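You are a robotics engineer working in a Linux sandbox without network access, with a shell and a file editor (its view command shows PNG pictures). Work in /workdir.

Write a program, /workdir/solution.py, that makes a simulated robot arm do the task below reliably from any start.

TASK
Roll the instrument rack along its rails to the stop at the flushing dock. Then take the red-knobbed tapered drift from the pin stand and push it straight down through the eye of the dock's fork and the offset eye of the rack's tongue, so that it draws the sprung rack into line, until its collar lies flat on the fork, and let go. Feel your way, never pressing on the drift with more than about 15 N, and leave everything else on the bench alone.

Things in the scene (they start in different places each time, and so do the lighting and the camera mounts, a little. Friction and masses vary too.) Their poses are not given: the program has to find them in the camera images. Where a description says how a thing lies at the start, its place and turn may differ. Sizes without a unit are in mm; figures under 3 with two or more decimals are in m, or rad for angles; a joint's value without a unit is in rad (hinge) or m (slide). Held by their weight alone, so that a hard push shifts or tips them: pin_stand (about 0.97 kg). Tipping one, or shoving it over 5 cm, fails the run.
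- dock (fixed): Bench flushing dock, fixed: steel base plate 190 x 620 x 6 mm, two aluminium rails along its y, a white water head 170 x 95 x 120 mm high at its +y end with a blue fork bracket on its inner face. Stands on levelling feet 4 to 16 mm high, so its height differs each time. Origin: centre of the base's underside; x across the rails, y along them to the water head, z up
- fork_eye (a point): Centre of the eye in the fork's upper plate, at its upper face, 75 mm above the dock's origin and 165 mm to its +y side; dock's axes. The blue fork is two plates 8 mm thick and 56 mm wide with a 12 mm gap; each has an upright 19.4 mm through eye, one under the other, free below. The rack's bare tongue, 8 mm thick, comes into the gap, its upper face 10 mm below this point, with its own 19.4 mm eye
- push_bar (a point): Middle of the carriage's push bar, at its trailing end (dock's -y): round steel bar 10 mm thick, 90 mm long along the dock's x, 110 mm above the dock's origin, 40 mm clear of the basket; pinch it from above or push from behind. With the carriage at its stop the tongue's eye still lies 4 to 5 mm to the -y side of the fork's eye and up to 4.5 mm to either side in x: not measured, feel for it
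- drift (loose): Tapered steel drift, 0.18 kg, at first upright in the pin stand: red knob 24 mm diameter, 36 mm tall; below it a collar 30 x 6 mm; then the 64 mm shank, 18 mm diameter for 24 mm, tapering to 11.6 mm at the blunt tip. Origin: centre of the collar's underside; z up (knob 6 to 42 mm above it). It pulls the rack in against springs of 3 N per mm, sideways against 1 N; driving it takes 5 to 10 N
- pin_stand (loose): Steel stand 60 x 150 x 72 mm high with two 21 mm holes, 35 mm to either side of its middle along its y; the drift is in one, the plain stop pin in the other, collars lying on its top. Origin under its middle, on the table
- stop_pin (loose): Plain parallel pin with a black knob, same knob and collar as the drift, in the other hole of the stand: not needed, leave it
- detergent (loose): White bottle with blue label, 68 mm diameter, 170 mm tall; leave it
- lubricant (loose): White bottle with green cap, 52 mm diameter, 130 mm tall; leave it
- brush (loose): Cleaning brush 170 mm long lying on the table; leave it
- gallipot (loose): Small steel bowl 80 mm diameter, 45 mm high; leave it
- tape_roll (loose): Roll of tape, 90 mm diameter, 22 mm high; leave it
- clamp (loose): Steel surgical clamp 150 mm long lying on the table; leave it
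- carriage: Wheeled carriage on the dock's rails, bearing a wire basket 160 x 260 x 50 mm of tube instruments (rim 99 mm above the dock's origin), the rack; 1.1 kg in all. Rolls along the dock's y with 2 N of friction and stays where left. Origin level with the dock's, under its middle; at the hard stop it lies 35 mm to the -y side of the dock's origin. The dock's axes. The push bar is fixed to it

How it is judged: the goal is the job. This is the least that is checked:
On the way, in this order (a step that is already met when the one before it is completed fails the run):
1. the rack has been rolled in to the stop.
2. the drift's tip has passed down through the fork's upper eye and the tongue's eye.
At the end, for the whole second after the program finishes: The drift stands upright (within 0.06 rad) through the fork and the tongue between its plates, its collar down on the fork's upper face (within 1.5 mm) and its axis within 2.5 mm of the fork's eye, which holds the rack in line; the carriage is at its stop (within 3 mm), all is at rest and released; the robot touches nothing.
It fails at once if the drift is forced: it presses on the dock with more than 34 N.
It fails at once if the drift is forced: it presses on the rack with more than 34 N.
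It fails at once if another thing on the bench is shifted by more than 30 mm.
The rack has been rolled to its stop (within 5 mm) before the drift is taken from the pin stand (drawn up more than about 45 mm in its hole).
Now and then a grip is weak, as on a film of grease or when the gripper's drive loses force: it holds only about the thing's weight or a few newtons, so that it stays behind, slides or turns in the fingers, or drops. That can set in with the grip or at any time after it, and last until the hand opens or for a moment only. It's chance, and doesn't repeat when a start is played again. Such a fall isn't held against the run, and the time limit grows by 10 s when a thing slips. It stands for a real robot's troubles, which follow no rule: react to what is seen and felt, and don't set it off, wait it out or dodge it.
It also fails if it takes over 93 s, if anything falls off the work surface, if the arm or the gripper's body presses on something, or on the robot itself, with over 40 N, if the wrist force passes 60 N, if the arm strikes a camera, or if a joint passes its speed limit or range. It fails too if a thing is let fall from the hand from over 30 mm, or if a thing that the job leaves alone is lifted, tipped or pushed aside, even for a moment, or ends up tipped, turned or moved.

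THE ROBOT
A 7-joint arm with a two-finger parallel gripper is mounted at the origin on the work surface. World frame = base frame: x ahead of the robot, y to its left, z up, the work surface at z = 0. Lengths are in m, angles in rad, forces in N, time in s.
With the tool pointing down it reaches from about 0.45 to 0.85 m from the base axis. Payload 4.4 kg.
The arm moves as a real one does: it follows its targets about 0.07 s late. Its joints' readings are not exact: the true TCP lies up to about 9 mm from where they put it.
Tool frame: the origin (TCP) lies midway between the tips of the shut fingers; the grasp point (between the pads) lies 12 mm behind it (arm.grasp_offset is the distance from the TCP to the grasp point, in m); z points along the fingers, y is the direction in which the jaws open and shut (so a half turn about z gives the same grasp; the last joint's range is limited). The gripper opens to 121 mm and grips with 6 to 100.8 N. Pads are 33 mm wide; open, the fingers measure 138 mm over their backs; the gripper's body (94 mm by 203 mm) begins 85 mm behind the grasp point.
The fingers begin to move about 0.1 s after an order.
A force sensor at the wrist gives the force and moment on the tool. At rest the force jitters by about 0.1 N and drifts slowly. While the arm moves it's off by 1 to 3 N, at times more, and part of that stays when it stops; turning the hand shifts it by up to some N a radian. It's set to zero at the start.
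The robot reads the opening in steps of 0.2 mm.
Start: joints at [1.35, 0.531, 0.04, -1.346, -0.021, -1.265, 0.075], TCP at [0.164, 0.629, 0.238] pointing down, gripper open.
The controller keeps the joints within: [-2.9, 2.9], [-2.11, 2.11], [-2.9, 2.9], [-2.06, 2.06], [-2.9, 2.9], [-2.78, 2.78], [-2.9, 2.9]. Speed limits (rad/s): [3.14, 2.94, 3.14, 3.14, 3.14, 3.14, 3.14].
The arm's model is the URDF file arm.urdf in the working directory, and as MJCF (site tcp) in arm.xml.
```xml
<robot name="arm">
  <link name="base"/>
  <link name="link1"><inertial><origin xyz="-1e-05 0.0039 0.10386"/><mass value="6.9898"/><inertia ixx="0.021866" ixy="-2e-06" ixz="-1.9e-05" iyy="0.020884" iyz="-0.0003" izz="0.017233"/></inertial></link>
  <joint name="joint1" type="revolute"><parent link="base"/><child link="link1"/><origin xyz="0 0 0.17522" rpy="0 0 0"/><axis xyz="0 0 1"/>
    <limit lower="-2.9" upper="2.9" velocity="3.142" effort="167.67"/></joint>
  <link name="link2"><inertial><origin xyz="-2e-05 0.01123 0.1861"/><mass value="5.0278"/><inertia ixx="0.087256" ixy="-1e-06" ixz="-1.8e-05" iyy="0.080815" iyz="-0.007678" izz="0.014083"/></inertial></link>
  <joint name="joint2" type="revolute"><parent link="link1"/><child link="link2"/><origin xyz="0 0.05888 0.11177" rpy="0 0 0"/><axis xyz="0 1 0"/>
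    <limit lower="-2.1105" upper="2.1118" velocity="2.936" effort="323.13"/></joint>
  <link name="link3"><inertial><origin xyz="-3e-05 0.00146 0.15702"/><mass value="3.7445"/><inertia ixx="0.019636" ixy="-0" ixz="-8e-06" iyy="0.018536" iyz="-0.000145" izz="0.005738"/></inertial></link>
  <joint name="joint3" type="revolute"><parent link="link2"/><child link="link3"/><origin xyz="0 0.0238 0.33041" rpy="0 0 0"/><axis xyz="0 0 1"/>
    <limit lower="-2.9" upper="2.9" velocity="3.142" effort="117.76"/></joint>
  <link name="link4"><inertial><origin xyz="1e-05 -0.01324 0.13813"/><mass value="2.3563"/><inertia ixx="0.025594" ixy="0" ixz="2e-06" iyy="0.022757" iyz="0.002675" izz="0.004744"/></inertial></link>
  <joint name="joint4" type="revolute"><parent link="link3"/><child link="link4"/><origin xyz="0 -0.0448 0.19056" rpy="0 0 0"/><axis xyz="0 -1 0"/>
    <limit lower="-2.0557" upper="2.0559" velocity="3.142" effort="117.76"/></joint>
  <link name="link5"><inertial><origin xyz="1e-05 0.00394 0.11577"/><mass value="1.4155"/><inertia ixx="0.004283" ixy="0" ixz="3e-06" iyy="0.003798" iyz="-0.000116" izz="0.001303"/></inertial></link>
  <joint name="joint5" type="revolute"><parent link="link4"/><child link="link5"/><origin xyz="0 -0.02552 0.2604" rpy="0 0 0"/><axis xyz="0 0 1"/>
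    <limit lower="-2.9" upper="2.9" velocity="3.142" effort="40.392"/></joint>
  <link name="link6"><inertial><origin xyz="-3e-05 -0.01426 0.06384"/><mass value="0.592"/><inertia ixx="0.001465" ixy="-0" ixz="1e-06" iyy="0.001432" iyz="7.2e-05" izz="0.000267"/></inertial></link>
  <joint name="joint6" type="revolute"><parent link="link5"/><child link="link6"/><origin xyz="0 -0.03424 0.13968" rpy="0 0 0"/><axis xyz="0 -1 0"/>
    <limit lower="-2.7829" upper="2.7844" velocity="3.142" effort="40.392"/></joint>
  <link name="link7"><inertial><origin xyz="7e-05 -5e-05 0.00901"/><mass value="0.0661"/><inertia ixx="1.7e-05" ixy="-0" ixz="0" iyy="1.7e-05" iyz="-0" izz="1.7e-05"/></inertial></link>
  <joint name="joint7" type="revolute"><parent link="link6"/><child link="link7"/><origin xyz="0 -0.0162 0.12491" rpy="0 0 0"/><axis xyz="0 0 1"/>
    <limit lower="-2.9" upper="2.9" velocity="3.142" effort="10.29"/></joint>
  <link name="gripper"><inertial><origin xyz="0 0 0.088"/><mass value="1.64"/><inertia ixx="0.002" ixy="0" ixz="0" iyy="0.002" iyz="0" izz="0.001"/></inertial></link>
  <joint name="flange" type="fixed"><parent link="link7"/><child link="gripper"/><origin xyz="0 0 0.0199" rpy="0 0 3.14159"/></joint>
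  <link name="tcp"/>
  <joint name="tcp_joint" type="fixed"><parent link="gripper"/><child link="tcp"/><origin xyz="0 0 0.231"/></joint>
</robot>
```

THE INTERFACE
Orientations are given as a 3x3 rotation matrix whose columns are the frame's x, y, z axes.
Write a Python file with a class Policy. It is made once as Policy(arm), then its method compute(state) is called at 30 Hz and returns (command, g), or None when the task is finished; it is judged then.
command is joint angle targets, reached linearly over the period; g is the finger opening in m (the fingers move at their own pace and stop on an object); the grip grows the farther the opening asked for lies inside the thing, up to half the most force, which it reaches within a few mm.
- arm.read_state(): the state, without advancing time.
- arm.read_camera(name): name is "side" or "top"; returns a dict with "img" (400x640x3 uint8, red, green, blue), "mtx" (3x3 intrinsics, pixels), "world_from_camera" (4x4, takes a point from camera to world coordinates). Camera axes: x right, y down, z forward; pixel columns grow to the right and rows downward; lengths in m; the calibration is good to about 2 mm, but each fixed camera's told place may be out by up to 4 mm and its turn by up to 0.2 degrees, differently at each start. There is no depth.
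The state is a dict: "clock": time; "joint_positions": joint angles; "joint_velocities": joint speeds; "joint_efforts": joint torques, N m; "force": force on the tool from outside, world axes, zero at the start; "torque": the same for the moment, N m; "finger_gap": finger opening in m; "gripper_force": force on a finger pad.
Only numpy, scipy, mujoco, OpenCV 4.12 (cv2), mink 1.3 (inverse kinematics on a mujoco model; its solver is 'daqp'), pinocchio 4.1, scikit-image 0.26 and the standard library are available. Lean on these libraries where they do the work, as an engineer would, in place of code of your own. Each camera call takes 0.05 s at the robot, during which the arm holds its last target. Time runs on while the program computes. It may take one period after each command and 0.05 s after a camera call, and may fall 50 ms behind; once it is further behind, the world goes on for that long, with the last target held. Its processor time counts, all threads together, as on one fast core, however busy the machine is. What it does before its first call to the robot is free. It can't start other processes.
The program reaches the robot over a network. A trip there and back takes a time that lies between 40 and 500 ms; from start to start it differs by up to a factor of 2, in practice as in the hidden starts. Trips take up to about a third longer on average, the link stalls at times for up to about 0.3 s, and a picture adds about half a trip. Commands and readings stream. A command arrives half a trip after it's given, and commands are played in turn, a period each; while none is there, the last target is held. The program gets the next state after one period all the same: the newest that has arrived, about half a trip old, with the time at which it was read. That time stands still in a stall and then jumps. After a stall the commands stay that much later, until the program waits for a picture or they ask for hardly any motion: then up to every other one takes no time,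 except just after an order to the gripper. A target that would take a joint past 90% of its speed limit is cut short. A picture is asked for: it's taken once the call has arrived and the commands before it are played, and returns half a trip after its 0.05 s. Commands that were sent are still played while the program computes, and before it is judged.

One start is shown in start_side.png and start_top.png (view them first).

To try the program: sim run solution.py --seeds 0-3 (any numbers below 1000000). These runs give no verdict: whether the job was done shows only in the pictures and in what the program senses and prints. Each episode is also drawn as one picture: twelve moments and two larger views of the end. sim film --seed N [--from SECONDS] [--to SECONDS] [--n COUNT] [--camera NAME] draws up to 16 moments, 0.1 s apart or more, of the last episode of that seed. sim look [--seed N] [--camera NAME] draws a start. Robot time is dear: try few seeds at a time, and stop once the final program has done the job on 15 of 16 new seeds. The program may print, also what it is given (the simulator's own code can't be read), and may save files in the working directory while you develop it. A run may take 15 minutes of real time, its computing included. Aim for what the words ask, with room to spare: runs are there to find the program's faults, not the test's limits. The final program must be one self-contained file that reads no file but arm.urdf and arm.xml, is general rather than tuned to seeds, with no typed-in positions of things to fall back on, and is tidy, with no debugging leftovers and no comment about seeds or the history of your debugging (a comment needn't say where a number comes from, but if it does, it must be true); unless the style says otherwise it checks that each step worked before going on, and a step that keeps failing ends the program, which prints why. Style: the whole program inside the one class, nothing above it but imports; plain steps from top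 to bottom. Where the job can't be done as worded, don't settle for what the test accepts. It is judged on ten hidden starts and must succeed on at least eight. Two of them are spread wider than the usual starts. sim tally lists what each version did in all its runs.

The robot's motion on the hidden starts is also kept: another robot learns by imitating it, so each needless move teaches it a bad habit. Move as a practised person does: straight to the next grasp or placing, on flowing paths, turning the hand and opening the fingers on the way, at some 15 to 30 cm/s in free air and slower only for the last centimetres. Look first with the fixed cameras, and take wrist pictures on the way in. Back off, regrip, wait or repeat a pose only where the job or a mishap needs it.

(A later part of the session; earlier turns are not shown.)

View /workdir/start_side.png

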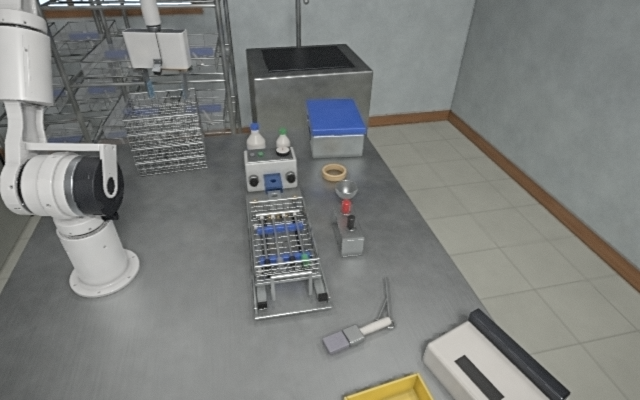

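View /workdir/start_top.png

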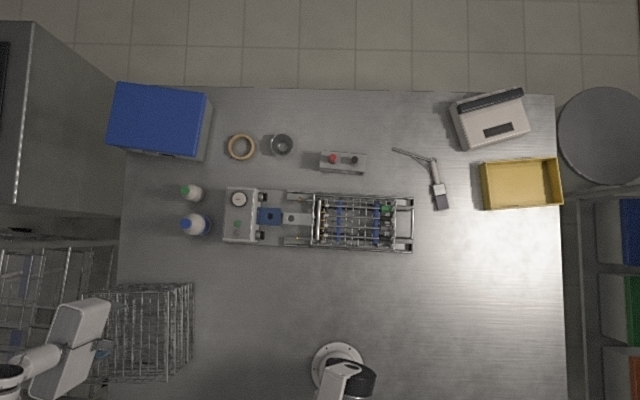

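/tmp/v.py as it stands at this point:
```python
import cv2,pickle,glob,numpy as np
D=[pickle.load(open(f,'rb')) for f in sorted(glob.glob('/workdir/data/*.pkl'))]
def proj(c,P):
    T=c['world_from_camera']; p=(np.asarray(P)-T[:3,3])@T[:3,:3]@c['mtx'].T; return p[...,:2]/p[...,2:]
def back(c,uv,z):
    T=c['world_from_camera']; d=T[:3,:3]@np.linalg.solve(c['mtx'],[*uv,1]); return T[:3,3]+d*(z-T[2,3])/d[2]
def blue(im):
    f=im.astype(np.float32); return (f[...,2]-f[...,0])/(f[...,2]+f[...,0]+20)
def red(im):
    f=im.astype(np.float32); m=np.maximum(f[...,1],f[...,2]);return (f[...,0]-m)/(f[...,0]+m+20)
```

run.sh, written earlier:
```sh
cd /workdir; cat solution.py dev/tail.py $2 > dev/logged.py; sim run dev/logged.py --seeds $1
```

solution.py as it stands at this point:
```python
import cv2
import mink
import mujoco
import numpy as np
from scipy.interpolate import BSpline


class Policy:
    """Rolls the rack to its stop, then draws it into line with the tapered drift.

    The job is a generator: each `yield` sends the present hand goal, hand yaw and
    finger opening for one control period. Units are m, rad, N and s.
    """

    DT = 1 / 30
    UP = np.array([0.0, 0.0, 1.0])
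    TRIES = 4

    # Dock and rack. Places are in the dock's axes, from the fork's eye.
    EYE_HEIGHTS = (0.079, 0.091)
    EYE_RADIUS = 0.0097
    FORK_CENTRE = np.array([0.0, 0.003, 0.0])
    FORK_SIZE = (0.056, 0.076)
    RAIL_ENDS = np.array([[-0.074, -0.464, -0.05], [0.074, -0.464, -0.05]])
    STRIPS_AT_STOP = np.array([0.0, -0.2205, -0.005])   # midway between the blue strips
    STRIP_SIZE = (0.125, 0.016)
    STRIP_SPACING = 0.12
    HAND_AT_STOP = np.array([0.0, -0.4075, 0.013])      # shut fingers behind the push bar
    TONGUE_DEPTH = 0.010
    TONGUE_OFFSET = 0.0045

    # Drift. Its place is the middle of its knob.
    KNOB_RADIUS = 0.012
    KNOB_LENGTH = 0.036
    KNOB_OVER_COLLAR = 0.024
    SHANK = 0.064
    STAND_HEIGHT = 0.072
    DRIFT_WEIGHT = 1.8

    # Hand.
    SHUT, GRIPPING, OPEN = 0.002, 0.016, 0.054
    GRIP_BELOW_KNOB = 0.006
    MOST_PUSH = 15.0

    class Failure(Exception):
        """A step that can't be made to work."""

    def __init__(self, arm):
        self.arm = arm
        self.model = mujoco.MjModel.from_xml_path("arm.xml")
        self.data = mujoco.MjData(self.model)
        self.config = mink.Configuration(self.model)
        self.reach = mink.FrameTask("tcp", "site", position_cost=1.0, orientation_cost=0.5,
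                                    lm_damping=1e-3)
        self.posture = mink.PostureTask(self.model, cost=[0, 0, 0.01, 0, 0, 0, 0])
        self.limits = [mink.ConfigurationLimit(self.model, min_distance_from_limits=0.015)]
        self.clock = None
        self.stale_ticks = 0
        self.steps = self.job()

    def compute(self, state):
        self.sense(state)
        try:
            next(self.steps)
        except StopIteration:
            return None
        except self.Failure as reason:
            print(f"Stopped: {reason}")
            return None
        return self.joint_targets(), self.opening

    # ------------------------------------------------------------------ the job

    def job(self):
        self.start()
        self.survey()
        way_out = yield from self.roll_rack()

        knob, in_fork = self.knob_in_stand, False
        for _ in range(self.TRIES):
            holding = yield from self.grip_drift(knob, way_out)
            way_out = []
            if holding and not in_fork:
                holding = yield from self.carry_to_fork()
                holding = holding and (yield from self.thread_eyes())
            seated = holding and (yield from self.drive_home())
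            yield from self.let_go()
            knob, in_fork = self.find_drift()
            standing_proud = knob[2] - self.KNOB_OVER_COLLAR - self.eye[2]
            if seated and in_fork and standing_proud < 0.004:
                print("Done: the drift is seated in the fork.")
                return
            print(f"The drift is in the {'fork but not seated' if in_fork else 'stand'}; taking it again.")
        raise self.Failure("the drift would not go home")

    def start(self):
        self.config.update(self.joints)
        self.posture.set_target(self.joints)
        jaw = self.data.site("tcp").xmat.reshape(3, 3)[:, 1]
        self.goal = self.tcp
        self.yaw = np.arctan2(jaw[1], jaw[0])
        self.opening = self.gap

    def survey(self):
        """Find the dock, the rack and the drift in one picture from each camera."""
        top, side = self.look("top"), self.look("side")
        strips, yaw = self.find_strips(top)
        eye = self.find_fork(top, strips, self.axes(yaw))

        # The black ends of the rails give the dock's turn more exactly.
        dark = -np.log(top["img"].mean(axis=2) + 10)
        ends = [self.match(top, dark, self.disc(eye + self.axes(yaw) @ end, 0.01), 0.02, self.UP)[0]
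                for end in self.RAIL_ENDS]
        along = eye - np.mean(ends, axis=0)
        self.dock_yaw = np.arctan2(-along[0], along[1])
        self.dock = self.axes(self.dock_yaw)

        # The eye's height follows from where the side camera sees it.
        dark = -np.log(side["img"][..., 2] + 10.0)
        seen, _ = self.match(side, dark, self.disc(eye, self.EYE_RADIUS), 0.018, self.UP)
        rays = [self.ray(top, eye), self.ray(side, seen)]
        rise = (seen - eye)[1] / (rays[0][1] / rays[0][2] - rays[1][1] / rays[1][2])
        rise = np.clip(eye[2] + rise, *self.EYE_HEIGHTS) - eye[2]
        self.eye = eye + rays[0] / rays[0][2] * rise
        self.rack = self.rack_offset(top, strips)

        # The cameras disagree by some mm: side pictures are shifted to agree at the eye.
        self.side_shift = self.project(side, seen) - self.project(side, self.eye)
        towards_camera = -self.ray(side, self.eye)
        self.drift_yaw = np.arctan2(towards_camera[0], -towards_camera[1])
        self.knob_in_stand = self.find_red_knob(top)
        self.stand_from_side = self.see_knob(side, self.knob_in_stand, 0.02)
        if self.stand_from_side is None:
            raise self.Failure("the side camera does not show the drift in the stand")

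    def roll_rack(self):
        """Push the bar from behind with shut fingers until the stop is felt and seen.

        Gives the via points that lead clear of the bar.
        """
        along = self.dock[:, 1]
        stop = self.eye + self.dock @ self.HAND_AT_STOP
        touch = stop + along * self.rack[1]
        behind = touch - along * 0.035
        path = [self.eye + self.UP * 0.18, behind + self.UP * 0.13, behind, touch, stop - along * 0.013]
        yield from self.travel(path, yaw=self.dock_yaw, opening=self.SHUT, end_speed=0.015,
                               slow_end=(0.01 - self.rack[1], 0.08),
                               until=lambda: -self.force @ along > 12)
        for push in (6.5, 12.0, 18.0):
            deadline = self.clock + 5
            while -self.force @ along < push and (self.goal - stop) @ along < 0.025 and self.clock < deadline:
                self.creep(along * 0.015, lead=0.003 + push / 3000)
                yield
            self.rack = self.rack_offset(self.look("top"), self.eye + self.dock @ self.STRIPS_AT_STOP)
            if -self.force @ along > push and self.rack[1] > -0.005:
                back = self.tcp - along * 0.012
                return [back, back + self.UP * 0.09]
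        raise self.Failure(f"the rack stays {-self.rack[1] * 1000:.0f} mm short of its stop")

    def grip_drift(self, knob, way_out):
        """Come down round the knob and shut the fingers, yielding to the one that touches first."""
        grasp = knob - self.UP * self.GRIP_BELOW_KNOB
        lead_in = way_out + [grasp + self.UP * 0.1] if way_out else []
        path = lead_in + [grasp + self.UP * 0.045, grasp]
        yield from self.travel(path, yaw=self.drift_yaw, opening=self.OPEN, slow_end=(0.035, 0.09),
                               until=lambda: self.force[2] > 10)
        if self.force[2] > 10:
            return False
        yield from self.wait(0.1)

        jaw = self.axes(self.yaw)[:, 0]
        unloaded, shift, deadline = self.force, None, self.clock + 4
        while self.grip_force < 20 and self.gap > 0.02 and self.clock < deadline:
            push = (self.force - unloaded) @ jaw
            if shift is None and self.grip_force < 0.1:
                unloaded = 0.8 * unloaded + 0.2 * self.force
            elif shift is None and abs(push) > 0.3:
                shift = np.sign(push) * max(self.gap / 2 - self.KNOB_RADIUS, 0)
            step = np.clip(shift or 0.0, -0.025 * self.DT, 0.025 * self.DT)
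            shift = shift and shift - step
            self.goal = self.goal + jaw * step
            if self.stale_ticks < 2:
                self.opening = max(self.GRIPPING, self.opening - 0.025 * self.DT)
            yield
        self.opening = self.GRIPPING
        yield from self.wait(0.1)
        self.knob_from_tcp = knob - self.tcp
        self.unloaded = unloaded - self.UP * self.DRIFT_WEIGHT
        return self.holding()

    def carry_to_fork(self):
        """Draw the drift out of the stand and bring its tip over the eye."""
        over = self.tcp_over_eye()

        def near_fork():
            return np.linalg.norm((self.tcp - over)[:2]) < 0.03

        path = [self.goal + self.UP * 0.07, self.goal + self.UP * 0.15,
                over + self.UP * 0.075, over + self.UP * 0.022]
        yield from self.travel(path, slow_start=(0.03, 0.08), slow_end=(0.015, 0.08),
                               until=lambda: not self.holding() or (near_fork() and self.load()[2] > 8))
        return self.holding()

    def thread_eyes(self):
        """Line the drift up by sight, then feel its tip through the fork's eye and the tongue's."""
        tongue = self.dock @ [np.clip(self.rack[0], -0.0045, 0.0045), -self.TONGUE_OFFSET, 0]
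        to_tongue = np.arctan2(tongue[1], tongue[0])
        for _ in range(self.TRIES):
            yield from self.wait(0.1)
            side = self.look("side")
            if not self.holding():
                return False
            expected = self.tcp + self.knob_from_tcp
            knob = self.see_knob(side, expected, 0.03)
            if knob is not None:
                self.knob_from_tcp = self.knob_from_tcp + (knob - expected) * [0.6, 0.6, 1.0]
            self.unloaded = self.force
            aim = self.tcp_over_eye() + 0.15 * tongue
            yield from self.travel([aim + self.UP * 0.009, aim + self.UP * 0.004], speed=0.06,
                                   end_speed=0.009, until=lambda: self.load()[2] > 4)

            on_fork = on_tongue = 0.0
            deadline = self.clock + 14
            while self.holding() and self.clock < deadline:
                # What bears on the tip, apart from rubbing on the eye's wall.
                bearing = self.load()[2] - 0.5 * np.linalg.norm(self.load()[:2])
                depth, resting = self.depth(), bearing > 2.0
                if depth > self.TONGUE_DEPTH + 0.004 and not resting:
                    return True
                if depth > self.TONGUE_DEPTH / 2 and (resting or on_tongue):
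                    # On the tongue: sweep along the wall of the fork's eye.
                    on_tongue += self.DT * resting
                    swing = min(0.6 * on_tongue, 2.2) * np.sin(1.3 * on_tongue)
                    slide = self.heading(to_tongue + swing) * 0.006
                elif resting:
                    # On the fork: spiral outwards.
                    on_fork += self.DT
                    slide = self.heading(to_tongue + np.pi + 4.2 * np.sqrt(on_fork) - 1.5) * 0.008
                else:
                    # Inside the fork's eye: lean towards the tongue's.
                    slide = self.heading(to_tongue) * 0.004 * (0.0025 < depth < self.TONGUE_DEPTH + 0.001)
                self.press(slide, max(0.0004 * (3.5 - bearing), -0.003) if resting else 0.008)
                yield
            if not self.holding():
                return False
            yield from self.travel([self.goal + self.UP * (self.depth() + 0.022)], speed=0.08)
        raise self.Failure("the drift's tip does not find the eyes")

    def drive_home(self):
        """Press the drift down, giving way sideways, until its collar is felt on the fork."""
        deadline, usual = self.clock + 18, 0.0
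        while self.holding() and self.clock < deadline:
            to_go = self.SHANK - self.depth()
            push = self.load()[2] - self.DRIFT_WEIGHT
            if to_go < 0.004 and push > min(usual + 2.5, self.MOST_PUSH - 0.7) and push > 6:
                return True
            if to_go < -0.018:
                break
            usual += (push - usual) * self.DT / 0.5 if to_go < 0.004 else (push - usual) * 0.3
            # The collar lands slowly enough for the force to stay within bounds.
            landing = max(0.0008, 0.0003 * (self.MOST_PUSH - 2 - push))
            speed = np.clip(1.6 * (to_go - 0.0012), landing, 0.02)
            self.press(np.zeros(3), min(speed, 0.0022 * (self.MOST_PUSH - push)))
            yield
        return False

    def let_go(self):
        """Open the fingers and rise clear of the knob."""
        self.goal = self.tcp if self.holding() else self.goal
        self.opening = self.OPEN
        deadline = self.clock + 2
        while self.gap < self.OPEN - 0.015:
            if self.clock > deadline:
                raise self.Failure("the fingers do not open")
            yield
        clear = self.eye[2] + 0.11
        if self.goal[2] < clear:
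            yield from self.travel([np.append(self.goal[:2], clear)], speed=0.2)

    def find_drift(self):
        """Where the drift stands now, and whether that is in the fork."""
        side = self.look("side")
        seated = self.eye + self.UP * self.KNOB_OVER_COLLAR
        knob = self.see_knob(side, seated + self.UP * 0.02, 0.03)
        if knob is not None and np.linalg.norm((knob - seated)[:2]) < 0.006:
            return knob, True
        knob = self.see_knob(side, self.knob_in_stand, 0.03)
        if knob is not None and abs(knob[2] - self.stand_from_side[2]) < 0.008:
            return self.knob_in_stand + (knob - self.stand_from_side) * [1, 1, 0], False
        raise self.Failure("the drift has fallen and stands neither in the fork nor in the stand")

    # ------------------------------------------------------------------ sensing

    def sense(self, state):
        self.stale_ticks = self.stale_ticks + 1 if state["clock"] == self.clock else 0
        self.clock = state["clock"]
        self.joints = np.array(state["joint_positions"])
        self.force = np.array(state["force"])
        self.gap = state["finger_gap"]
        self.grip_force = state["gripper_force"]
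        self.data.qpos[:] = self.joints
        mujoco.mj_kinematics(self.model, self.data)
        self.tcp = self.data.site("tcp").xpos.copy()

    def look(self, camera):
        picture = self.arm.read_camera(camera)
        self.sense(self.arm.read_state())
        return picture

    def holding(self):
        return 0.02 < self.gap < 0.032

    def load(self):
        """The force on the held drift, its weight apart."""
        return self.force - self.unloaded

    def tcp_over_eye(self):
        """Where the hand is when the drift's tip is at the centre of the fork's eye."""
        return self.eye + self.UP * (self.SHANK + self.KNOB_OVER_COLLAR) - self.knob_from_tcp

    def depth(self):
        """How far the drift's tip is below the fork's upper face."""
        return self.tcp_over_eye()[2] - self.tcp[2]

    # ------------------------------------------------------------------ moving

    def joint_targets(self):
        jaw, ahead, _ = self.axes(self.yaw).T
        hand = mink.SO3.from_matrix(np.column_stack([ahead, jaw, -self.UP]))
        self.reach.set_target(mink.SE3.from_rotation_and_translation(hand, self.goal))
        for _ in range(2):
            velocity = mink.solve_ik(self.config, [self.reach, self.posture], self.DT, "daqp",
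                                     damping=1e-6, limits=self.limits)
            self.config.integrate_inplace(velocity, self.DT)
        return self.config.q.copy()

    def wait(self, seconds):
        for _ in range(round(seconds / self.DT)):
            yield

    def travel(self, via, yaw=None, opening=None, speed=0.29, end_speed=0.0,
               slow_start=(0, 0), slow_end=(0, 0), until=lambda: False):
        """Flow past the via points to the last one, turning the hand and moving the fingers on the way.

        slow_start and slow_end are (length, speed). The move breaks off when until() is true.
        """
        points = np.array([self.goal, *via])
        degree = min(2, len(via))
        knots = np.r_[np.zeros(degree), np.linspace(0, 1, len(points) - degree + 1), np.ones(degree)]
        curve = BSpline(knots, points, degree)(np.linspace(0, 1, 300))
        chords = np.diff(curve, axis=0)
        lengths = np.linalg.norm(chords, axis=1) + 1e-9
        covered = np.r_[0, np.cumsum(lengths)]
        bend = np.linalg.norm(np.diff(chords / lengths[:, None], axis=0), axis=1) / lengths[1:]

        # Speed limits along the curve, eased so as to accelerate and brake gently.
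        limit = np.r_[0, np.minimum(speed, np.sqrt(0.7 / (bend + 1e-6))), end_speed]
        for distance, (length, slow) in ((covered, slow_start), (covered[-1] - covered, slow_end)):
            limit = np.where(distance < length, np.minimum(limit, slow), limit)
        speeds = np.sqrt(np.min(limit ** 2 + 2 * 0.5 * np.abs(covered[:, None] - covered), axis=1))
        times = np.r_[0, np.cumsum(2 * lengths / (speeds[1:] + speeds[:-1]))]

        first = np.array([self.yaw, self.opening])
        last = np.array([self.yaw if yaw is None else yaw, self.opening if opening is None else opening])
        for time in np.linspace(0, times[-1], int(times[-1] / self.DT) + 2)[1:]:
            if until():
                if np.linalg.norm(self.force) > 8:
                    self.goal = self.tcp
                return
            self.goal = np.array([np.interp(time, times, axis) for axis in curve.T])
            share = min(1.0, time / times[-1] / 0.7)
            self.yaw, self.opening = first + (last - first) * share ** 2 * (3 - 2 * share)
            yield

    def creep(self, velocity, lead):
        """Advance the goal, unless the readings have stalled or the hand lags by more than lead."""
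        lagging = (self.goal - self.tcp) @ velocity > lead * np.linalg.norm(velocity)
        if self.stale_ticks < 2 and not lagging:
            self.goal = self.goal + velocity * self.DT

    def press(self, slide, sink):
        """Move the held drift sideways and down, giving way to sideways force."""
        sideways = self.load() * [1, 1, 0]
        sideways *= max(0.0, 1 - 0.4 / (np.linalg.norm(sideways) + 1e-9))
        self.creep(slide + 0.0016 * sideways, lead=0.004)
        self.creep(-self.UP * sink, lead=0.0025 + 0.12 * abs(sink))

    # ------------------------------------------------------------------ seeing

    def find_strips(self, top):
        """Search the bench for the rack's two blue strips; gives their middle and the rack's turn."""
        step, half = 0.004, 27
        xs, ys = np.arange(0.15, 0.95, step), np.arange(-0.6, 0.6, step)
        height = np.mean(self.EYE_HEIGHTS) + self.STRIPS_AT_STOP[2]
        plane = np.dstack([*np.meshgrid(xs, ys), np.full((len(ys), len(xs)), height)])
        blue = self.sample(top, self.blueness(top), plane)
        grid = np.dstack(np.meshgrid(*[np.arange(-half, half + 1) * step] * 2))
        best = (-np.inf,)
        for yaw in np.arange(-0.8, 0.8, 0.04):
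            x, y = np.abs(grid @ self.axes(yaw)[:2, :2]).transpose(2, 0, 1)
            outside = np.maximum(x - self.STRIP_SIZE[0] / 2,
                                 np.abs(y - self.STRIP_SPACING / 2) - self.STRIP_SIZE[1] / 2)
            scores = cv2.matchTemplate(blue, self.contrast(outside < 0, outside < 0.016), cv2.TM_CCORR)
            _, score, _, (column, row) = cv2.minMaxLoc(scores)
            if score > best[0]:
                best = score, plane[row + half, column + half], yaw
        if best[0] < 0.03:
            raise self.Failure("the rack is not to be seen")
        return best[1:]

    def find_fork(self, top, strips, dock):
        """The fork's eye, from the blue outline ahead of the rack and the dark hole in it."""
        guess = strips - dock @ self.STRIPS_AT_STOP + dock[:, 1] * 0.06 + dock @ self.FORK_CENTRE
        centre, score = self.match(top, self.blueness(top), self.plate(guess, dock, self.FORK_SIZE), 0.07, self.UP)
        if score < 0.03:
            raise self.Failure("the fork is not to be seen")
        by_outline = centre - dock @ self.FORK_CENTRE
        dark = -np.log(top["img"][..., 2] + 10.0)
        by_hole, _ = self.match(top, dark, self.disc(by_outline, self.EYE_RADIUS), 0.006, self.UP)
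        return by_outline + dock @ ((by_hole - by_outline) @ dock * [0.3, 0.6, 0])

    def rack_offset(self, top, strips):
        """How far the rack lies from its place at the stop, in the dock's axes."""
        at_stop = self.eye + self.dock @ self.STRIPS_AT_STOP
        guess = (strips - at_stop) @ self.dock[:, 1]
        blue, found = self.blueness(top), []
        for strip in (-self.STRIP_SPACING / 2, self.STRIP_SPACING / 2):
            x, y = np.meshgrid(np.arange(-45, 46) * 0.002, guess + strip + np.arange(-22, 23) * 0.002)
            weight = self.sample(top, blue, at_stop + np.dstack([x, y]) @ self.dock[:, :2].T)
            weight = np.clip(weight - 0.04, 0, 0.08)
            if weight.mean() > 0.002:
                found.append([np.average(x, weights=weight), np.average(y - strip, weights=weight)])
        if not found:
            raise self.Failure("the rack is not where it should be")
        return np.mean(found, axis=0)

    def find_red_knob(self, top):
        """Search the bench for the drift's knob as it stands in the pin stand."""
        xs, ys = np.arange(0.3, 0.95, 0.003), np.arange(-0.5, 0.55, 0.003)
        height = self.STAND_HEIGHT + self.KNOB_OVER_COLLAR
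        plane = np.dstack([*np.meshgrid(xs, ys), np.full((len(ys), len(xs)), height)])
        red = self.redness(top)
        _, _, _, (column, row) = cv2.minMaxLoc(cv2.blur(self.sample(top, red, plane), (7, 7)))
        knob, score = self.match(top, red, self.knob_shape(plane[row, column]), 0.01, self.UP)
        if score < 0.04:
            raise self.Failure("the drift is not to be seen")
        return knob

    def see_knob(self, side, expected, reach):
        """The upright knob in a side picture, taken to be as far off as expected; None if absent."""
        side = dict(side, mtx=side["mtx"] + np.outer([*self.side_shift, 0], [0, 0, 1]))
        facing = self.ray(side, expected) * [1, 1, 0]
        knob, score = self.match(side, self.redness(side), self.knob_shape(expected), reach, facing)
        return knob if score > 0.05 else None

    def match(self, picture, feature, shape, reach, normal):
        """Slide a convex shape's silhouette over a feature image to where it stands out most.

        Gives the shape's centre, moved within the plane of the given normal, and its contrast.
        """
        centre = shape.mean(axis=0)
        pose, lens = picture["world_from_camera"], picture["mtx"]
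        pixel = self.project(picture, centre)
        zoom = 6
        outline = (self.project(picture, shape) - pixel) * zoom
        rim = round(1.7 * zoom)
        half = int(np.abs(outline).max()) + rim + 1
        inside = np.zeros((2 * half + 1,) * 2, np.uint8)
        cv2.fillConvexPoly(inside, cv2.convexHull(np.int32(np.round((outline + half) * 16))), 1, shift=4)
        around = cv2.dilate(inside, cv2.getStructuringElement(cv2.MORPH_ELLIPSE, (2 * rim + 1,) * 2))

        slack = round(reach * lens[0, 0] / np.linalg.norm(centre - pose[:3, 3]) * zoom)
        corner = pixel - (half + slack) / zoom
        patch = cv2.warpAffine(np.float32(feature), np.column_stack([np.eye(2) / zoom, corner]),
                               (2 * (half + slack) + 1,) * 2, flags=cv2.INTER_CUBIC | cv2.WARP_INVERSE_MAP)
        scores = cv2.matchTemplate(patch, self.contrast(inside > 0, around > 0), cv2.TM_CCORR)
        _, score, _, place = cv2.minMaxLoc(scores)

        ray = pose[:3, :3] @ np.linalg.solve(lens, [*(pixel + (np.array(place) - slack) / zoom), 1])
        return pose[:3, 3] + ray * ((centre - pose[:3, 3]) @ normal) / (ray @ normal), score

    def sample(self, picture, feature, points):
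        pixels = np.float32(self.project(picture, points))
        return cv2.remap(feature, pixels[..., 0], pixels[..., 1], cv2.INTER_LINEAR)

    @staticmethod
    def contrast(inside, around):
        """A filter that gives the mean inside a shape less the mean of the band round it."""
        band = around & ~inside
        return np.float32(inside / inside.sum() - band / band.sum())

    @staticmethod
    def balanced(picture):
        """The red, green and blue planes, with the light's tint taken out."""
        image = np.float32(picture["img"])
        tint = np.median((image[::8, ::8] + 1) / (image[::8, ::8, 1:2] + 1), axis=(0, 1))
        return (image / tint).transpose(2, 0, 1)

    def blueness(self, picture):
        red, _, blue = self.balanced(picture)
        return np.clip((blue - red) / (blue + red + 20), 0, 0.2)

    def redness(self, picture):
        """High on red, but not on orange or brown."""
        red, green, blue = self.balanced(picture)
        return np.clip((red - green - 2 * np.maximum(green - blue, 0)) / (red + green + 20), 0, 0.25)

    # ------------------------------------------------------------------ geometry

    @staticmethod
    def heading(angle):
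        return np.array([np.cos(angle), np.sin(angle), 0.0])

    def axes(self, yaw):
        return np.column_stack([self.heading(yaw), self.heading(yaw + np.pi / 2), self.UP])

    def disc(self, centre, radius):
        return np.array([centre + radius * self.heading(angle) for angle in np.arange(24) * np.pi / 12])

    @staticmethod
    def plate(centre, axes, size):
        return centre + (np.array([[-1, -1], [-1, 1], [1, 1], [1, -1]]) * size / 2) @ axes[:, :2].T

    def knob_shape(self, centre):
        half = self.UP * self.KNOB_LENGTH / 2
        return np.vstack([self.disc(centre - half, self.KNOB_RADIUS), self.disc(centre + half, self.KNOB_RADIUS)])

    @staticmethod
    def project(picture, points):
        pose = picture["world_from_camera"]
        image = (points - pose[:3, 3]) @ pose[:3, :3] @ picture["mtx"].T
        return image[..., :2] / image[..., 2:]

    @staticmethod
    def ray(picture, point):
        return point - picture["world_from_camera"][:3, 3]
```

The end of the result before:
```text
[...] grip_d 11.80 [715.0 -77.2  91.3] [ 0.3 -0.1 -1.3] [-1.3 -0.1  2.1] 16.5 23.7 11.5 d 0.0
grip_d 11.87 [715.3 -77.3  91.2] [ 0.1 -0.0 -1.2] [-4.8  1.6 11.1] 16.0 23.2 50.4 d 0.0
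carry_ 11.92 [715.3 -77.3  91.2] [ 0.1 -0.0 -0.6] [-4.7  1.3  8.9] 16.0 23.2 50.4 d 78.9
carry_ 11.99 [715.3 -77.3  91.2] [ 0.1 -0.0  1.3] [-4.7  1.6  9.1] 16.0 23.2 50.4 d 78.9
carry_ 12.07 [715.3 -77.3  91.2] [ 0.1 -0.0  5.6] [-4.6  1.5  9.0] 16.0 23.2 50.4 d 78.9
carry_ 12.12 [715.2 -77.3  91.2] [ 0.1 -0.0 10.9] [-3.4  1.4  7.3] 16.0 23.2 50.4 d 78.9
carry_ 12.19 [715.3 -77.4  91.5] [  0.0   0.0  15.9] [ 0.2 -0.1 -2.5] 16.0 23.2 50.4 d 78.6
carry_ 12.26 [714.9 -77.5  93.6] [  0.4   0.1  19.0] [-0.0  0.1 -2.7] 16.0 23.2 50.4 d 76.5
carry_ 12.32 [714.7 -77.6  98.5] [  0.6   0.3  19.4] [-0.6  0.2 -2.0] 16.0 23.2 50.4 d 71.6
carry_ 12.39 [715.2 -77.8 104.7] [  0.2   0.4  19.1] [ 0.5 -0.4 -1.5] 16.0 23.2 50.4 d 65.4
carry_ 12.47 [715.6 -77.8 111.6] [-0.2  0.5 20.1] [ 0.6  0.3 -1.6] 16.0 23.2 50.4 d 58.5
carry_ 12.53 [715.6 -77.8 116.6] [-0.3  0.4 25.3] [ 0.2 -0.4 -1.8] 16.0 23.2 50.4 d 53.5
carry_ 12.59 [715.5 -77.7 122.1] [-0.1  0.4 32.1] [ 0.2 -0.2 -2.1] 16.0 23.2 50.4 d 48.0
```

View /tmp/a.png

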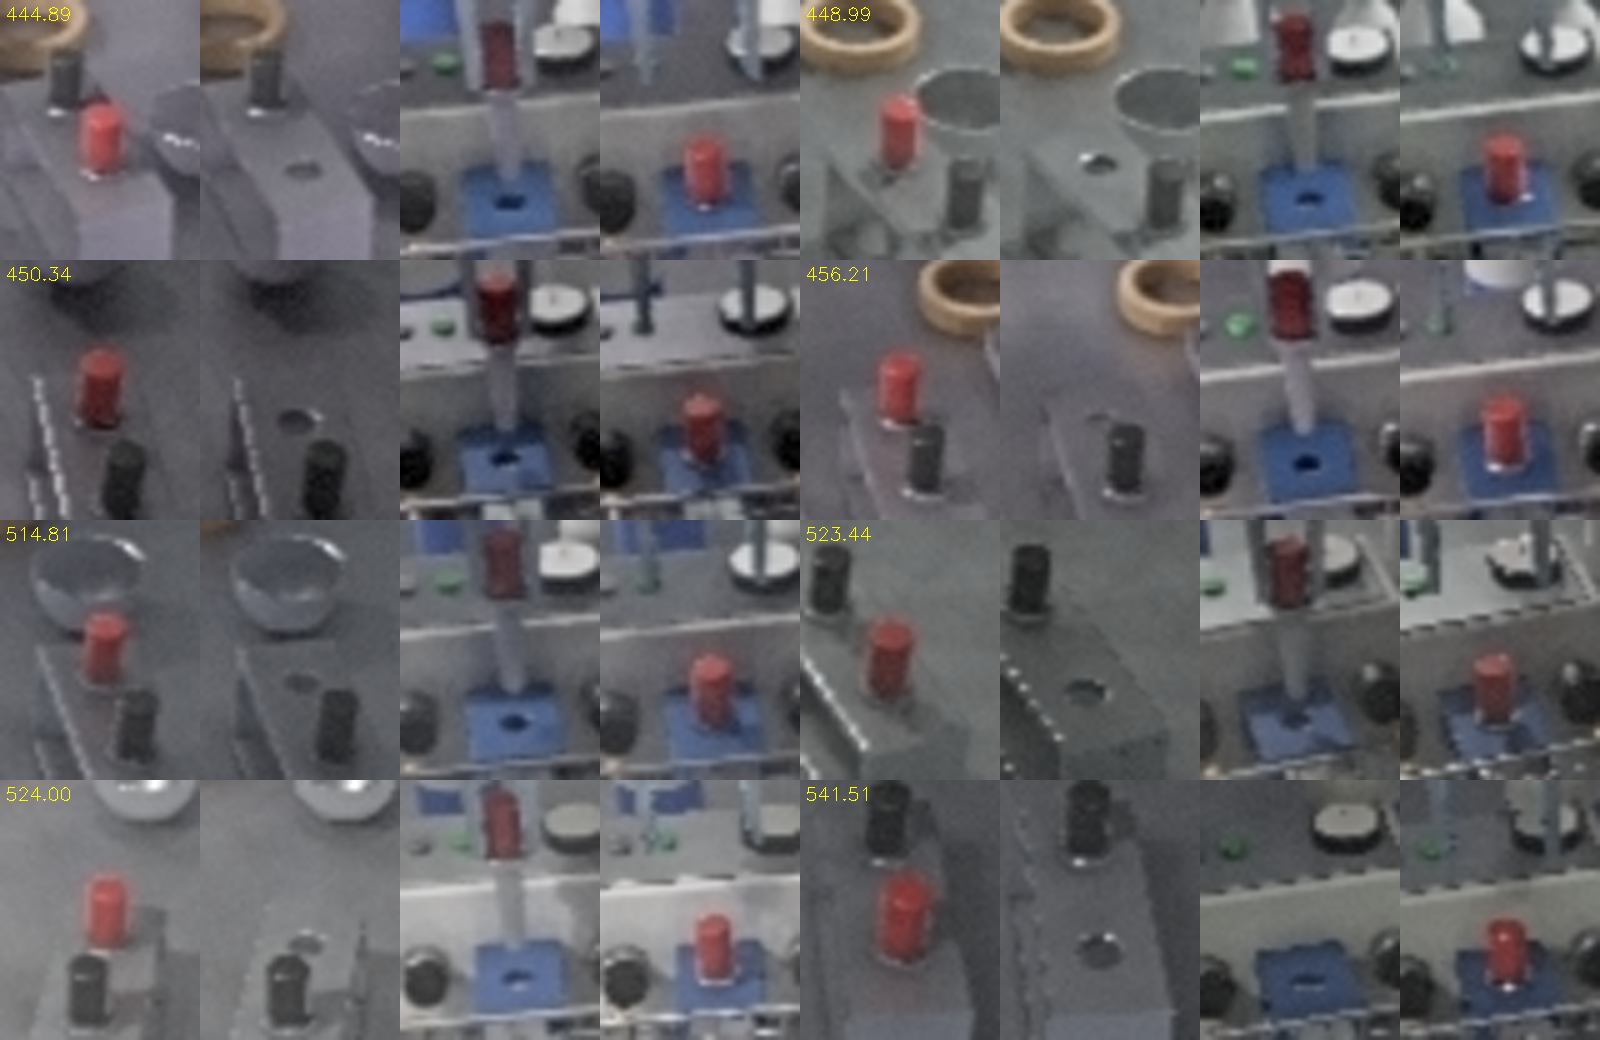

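```bash
cd /tmp; cat > c.py <<'E'
from v import *
import sys
np.set_printoptions(precision=1,suppress=True,linewidth=200,floatmode='fixed',sign=' ')
for f in sorted(glob.glob('/workdir/logs/*.pkl'))[-int(sys.argv[1]):]:
    log,pics,info=pickle.load(open(f,'rb'))
    I=[i for i,l in enumerate(log) if l[0]=='carry_to_fork']
    i=max(I,key=lambda i:np.linalg.norm(log[i][4][:2]))
    t=np.array([l[1] for l in log]); q=np.array([l[9] for l in log])
    print(f[-10:-4],'F',log[i][4],'tip z',round(log[i][3][2]*1e3-82),'dt',np.diff(t[i-7:i+2]).round(2).tolist(),'q4 %.2f'%q[:,3].min(),'q3 %.2f'%abs(q[:,2]).max(),'stalls',(np.diff(t)>.15).sum())
E
python c.py 12
```

```text
260.58 F [ 2.1 -1.7 -1.6] tip z 145 dt [0.03, 0.03, 0.04, 0.03, 0.03, 0.04, 0.03, 0.03] q4 -1.97 q3 0.04 stalls 3
261.96 F [ 1.4 -1.2 -2.1] tip z 136 dt [0.03, 0.04, 0.03, 0.02, 0.03, 0.04, 0.03, 0.04] q4 -1.90 q3 0.04 stalls 4
264.28 F [ 2.2 -0.8 -1.5] tip z 152 dt [0.05, 0.02, 0.03, 0.04, 0.03, 0.03, 0.04, 0.03] q4 -2.00 q3 0.04 stalls 5
264.76 F [-3.4  1.4  6.4] tip z 9 dt [0.04, 0.03, 0.03, 0.03, 0.03, 0.02, 0.05, 0.03] q4 -2.02 q3 0.04 stalls 5
444.89 F [-2.9  1.3  6.8] tip z 9 dt [0.03, 0.04, 0.03, 0.03, 0.04, 0.03, 0.03, 0.03] q4 -1.95 q3 0.04 stalls 4
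448.99 F [ 1.4 -1.4 -1.7] tip z 145 dt [0.04, 0.03, 0.03, 0.04, 0.03, 0.03, 0.04, 0.03] q4 -1.98 q3 0.04 stalls 5
450.34 F [-4.7  1.6  9.1] tip z 9 dt [0.03, 0.03, 0.03, 0.03, 0.03, 0.04, 0.03, 0.03] q4 -1.95 q3 0.04 stalls 3
456.21 F [-1.8  1.2 -1.1] tip z 145 dt [0.03, 0.03, 0.03, 0.03, 0.04, 0.03, 0.03, 0.04] q4 -1.99 q3 0.04 stalls 8
514.81 F [ 4.0 -1.8 -1.0] tip z 145 dt [0.0, 0.0, 0.0, 0.0, 0.17, 0.03, 0.03, 0.03] q4 -1.96 q3 0.04 stalls 7
523.44 F [ 4.4 -4.6 -1.9] tip z 153 dt [0.0, 0.0, 0.0, 0.14, 0.03, 0.03, 0.03, 0.03] q4 -1.92 q3 0.04 stalls 5
524.00 F [ 3.6 -3.0 -1.2] tip z 148 dt [0.03, 0.0, 0.0, 0.0, 0.13, 0.04, 0.02, 0.04] q4 -2.04 q3 0.05 stalls 6
541.51 F [-3.3  6.9 -2.4] tip z 158 dt [0.03, 0.02, 0.01, 0.0, 0.0, 0.0, 0.17, 0.03] q4 -1.95 q3 0.04 stalls 9
```

```bash
cd /workdir; python - <<'E'
s=open('solution.py').read()
def rep(a,b):
    global s
    assert s.count(a)==1,a
    s=s.replace(a,b)
def between(a,b,new):
    global s
    i=s.index(a); j=s.index(b,i); s=s[:i]+new+s[j:]
rep("orientation_cost=0.5,\n                                    lm_damping=1e-3)","orientation_cost=0.08)")
rep("cost=[0, 0, 0.01, 0, 0, 0, 0]","cost=[0, 0, 0.005, 0, 0, 0, 0]")
between("        knob, in_fork = self.knob_in_stand, False","    def start(self)",'''        knob, in_fork = self.knob_in_stand, False
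        for _ in range(self.TRIES):
            holding = yield from self.grip_drift(knob, way_out)
            if holding and not in_fork:
                holding = yield from self.carry_to_fork()
            seated = holding and (yield from self.insert_drift())
            yield from self.let_go()
            knob, in_fork = self.find_drift()
            if seated and in_fork and knob[2] - self.KNOB_OVER_COLLAR - self.eye[2] < 0.007:
                print("Done: the drift is seated in the fork.")
                return
            print(f"The drift is in the {'fork but not seated' if in_fork else 'stand'}; taking it again.")
            way_out = []
        raise self.Failure("the drift would not go home")

''')
between("        self.stand_from_side = self.see_knob","    def roll_rack",'''        seen = self.see_knob(side, self.knob_in_stand, 0.02)
        self.stand_from_side = self.knob_in_stand if seen is None else seen

''')
rep('''slow_end=(0.01 - self.rack[1], 0.08),
                               until=lambda: -self.force @ along > 12)''','''slow_end=(0.01 - self.rack[1], 0.08))''')
between("        yield from self.travel(path, yaw=self.drift_yaw","        yield from self.wait(0.1)\n\n        jaw",'''        if not (yield from self.travel(path, yaw=self.drift_yaw, opening=self.OPEN, slow_end=(0.035, 0.09))):
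            return False
''')
between("        jaw = self.axes(self.yaw)[:, 0]\n","    def let_go",'''        jaw = self.axes(self.yaw)[:, 0]
        unloaded, off_centre, deadline = self.force, None, self.clock + 2.5
        while self.grip_force < self.FIRM_GRIP and self.clock < deadline:
            push = (self.force - unloaded) @ jaw
            if off_centre is not None:
                step = np.clip(off_centre, -0.025 * self.DT, 0.025 * self.DT)
                self.goal, off_centre = self.goal + jaw * step, off_centre - step
            elif self.grip_force < 0.1:
                unloaded = 0.8 * unloaded + 0.2 * self.force
            elif abs(push) > 0.3:
                off_centre = np.sign(push) * max(self.gap / 2 - self.KNOB_RADIUS, 0)
            if self.stale_ticks < 2:
                self.opening = max(self.GRIPPING, self.opening - 0.025 * self.DT)
            yield
        self.opening = self.GRIPPING
        yield from self.wait(0.1)
        self.knob_from_tcp = knob - self.tcp
        self.unloaded = unloaded - self.UP * self.DRIFT_WEIGHT
        return self.holding() and self.grip_force > self.FIRM_GRIP

    def carry_to_fork(self):
        """Draw the drift out of the stand and bring its tip over the eye; False if it is lost."""
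        over = self.tcp_over_eye()
        path = [self.goal + self.UP * 0.07, self.goal + self.UP * 0.15,
                over + self.UP * 0.075, over + self.UP * 0.022]
        yield from self.travel(path, slow_start=(0.03, 0.08), slow_end=(0.015, 0.08),
                               until=lambda: not self.holding())
        return self.holding()

    def insert_drift(self):
        """Thread the held drift and drive it home; False if it must be gripped anew."""
        tongue = self.dock @ [np.clip(self.rack[0], -self.TONGUE_OFFSET, self.TONGUE_OFFSET),
                              -self.TONGUE_OFFSET, 0]
        for attempt in range(self.TRIES):
            yield from self.sight_drift()
            if not self.holding() or (attempt and self.depth() > 0.025):
                return False
            if self.depth() < -0.006:
                self.unloaded = self.force
                aim = self.tcp_over_eye() + 0.15 * tongue
                yield from self.travel([aim + self.UP * 0.008, aim + self.UP * 0.004], speed=0.06,
                                       end_speed=0.008, until=lambda: self.load()[2] > 5)
            if (yield from self.thread_eyes(np.arctan2(tongue[1], tongue[0]))):
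                if (yield from self.drive_home()):
                    return True
            elif self.holding():
                yield from self.travel([self.goal + self.UP * (self.depth() + 0.02)], speed=0.08)
        raise self.Failure("the drift's tip does not find the eyes")

    def sight_drift(self):
        """Correct the knob's place in the hand by where the side camera sees it against the eye."""
        yield from self.wait(0.1)
        side = self.look("side")
        expected = self.tcp + self.knob_from_tcp
        knob = self.see_knob(side, expected, 0.03)
        if knob is not None:
            self.knob_from_tcp = self.knob_from_tcp + (knob - expected) * [0.7, 0.7, 1.0]

    def thread_eyes(self, to_tongue):
        """Feel the tip through the fork's eye and into the tongue's, which lies off towards to_tongue."""
        on_fork = on_tongue = 0.0
        deadline = self.clock + 14
        while self.holding() and self.clock < deadline:
            # What bears on the tip, apart from rubbing on the eye's wall.
            bearing = self.load()[2] - 0.5 * np.linalg.norm(self.load()[:2])
            depth, resting = self.depth(), bearing > 2.0
            if depth > self.TONGUE_DEPTH + (0.012 if resting else 0.004):
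                return True
            if depth > self.TONGUE_DEPTH / 2 and (resting or on_tongue):
                # On the tongue: sweep to and fro along the wall of the fork's eye.
                on_tongue += self.DT * resting
                swing = min(0.6 * on_tongue, 2.2) * np.sin(1.3 * on_tongue)
                slide = self.heading(to_tongue + swing) * (0.006 if resting else 0.002)
            elif resting:
                # On the fork: spiral outwards.
                on_fork += self.DT
                slide = self.heading(to_tongue + np.pi / 2 + 4.2 * np.sqrt(on_fork)) * 0.008
            elif 0.0025 < depth < self.TONGUE_DEPTH + 0.001:
                # Inside the fork's eye: lean towards the tongue's.
                slide = self.heading(to_tongue) * 0.004
            else:
                slide = np.zeros(3)
            self.press(slide, max(0.0004 * (3.5 - bearing), -0.003) if resting else 0.008)
            yield
        return False

    def drive_home(self):
        """Press the drift down, giving way sideways, until its collar is felt on the fork."""
        smoothed = driving = 0.0
        deepest, moved_at = self.depth(), self.clock
        while self.holding() and self.clock < moved_at + 2 and deepest < self.SHANK + 0.018:
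            to_go = self.SHANK - self.depth()
            push = self.load()[2] - self.DRIFT_WEIGHT
            smoothed += 0.2 * (push - smoothed)
            if to_go > 0.005:
                driving = max(driving, smoothed)
            seating = np.clip(driving + 2.8, self.MOST_PUSH - 2, self.MOST_PUSH)
            if to_go < 0.005 and push > seating - 0.5:
                return True
            if self.depth() > deepest + 0.0003:
                deepest, moved_at = self.depth(), self.clock
            # The arm is stiff and answers late, so the collar lands slowly.
            landing = min(0.0003 * (seating - push), 0.003)
            speed = np.clip(1.6 * (to_go - 0.0012), landing, 0.02)
            self.press(np.zeros(3), min(speed, 0.002 * (self.MOST_PUSH - push)))
            yield
        return False

''')
rep("    MOST_PUSH = 15.0\n","    FIRM_GRIP = 20.0\n    MOST_PUSH = 15.0\n")
rep("self.see_knob(side, seated + self.UP * 0.02, 0.03)\n        if knob is not None and np.linalg.norm((knob - seated)[:2]) < 0.006:","self.see_knob(side, seated + self.UP * 0.028, 0.04)\n        if knob is not None and np.linalg.norm((knob - seated)[:2]) < 0.01 and knob[2] > seated[2] - 0.008:")
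rep('''        slow_start and slow_end are (length, speed). The move breaks off when until() is true.
''','''        slow_start and slow_end are (length, speed). The move breaks off, giving False, when until()
        is true or when the hand meets something in the slow end.
''')
between("            if until():\n","            self.goal = np.array([np.interp",'''            if until():
                return False
            if np.linalg.norm(self.tcp - points[-1]) < slow_end[0] and np.linalg.norm(self.force) > 12:
                self.goal = self.tcp
                return False
''')
rep("(3 - 2 * share)\n            yield\n","(3 - 2 * share)\n            yield\n        return True\n")
open('solution.py','w').write(s)
E
sed -i "s/{n} {r} /{n} {r if n!=\"roll_rack\" else \"\"} /" dev/tail.py
cat > dev/inject.py <<'E'

_B2=Policy
class Policy(_B2):
    def sight_drift(s):
        yield from super().sight_drift()
        if not hasattr(s,'inj'):
            k=int(s.eye[0]*1e5)%4
            s.inj=[(.006,0),(-.002,-.006),(-.004,.005),(0,0)][k]
            s.knob_from_tcp=s.knob_from_tcp-np.array([*s.inj,0]); s.ev.append(f'INJECT {s.inj} rack {s.rack}')
    def insert_drift(s):
        s.rack=np.array([-np.sign(s.rack[0])*.0045,0])
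        return (yield from super().insert_drift())
E
bash dev/run.sh 7-11 dev/inject.py | grep -v -e drawn -e printed
```

```text
seed 7: ran (27.84 s, 0.08 s of it while the program computed)
  peaks (forces smoothed over 0.04 s; joint_speed as a share of its limit): {'wrist_N': 13.75, 'joint_speed': 0.22}
    Done: the drift is seated in the fork.
    log 1799219811.86
    7.3 roll_rack  (7.1s) Fxy 6.0 Fz -1.6..2.0 rack [-3.7 -0.3] stop 4.6
    12.3 grip_drift True (5.0s) Fxy 13.0 Fz -2.7..2.8 held [-4.5  0.7  6. ] grip 50
    14.8 carry_to_fork True (2.5s) Fxy 3.2 Fz -3.7..3.4
    15.2 see carry_to_fork [ 1.3 -0.1  2.8]
    INJECT (-0.002, -0.006) rack [0.0045 0.    ]
    18.7 thread_eyes True (3.0s) Fxy 3.5 Fz -2.8..6.0 err [  2.    0.4 -14.3] mingrip 50
    25.2 drive_home True (6.5s) Fxy 3.2 Fz 0.6..13.0 err [  1.6   4.3 -63.8] mingrip 50
    26.4 let_go None (1.2s) Fxy 1.2 Fz -1.3..13.9
    26.5 see let_go [ -0.7   0.1 -27.3]
seed 8: ran (26.27 s, 0.07 s of it while the program computed)
  peaks (forces smoothed over 0.04 s; joint_speed as a share of its limit): {'wrist_N': 15.54, 'joint_speed': 0.25}
    Done: the drift is seated in the fork.
    log 1799219808.06
    7.1 roll_rack  (6.8s) Fxy 6.5 Fz -1.7..1.4 rack [-4.3  0.5] stop 5.1
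    11.0 grip_drift True (3.9s) Fxy 14.9 Fz -5.9..7.2 held [-5.1  0.9  5.7] grip 50
    14.2 carry_to_fork True (3.2s) Fxy 2.5 Fz -4.3..4.7
    14.6 see carry_to_fork [ 4.3 -0.2 -2.1]
    INJECT (0.006, 0) rack [0.0045 0.    ]
    18.3 thread_eyes True (3.3s) Fxy 4.5 Fz -3.2..9.4 err [ -3.2  -1.3 -14.2] mingrip 50
    23.6 drive_home True (5.3s) Fxy 2.8 Fz -2.0..11.9 err [ -5.6   1.  -64.5] mingrip 50
    24.8 let_go None (1.2s) Fxy 3.6 Fz -1.4..13.8
    24.9 see let_go [  0.4  -0.  -29. ]
seed 9: ran (32.09 s, 0.07 s of it while the program computed)
  peaks (forces smoothed over 0.04 s; joint_speed as a share of its limit): {'wrist_N': 12.96, 'joint_speed': 0.24}
    Done: the drift is seated in the fork.
    log 1799219828.77
    6.7 roll_rack  (6.4s) Fxy 4.6 Fz -2.2..2.0 rack [3.2 1.5] stop -0.0
    10.8 grip_drift True (4.1s) Fxy 10.6 Fz -4.1..1.2 held [-0.2  0.1  5.9] grip 50
    13.6 carry_to_fork True (2.9s) Fxy 6.3 Fz -3.6..0.5
    13.9 see carry_to_fork [ 2.3 -0.3 -1.3]
    INJECT (0, 0) rack [-0.0045  0.    ]
    23.9 thread_eyes True (9.6s) Fxy 5.3 Fz -3.0..8.2 err [  2.   -2.3 -14.1] mingrip 50
    29.5 drive_home True (5.5s) Fxy 2.2 Fz -2.2..11.3 err [  0.6  -0.3 -64.9] mingrip 50
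    30.6 let_go None (1.2s) Fxy 2.8 Fz -1.2..13.1
    30.8 see let_go [ -0.    0.  -23.2]
seed 10: ran (27.53 s, 0.06 s of it while the program computed)
  peaks (forces smoothed over 0.04 s; joint_speed as a share of its limit): {'wrist_N': 15.77, 'joint_speed': 0.23}
    Done: the drift is seated in the fork.
    log 1799219810.30
    7.2 roll_rack  (6.9s) Fxy 7.6 Fz -2.4..1.8 rack [-2.3  1.3] stop 1.0
    11.8 grip_drift True (4.6s) Fxy 16.1 Fz -5.2..6.7 held [-5.2  0.5  5.7] grip 50
    14.4 carry_to_fork True (2.6s) Fxy 4.4 Fz -3.8..5.4
    14.7 see carry_to_fork [ 1.7 -0.2  4.3]
    INJECT (-0.004, 0.005) rack [0.0045 0.    ]
    19.3 thread_eyes True (4.2s) Fxy 3.4 Fz -2.8..7.6 err [  4.9  -7.1 -14.1] mingrip 50
    24.8 drive_home True (5.5s) Fxy 2.1 Fz -1.8..12.2 err [  5.   -5.9 -64.6] mingrip 50
    26.1 let_go None (1.2s) Fxy 1.7 Fz -1.4..13.6
    26.2 see let_go [  0.9  -0.1 -24.7]
seed 11: ran (31.35 s, 0.05 s of it while the program computed)
  peaks (forces smoothed over 0.04 s; joint_speed as a share of its limit): {'wrist_N': 13.63, 'joint_speed': 0.23}
    Done: the drift is seated in the fork.
    log 1799219900.43
    7.4 roll_rack  (7.2s) Fxy 6.3 Fz -1.3..1.9 rack [-4.   1.5] stop 3.1
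    11.8 grip_drift True (4.4s) Fxy 13.6 Fz -3.2..1.8 held [-7.1  0.7  6.2] grip 50
    14.3 carry_to_fork True (2.5s) Fxy 5.3 Fz -3.0..1.5
    14.6 see carry_to_fork [ 1.3 -0.1  3.3]
    INJECT (0.006, 0) rack [0.0045 0.    ]
    22.8 thread_eyes True (7.7s) Fxy 4.8 Fz -1.8..11.6 err [ -7.   -3.4 -14.1] mingrip 50
    28.6 drive_home True (5.9s) Fxy 2.2 Fz -0.4..12.6 err [ -5.5  -0.2 -64.3] mingrip 50
    29.9 let_go None (1.2s) Fxy 0.9 Fz -1.3..14.0
    30.0 see let_go [ -0.1   0.  -27.3]
5 run
```

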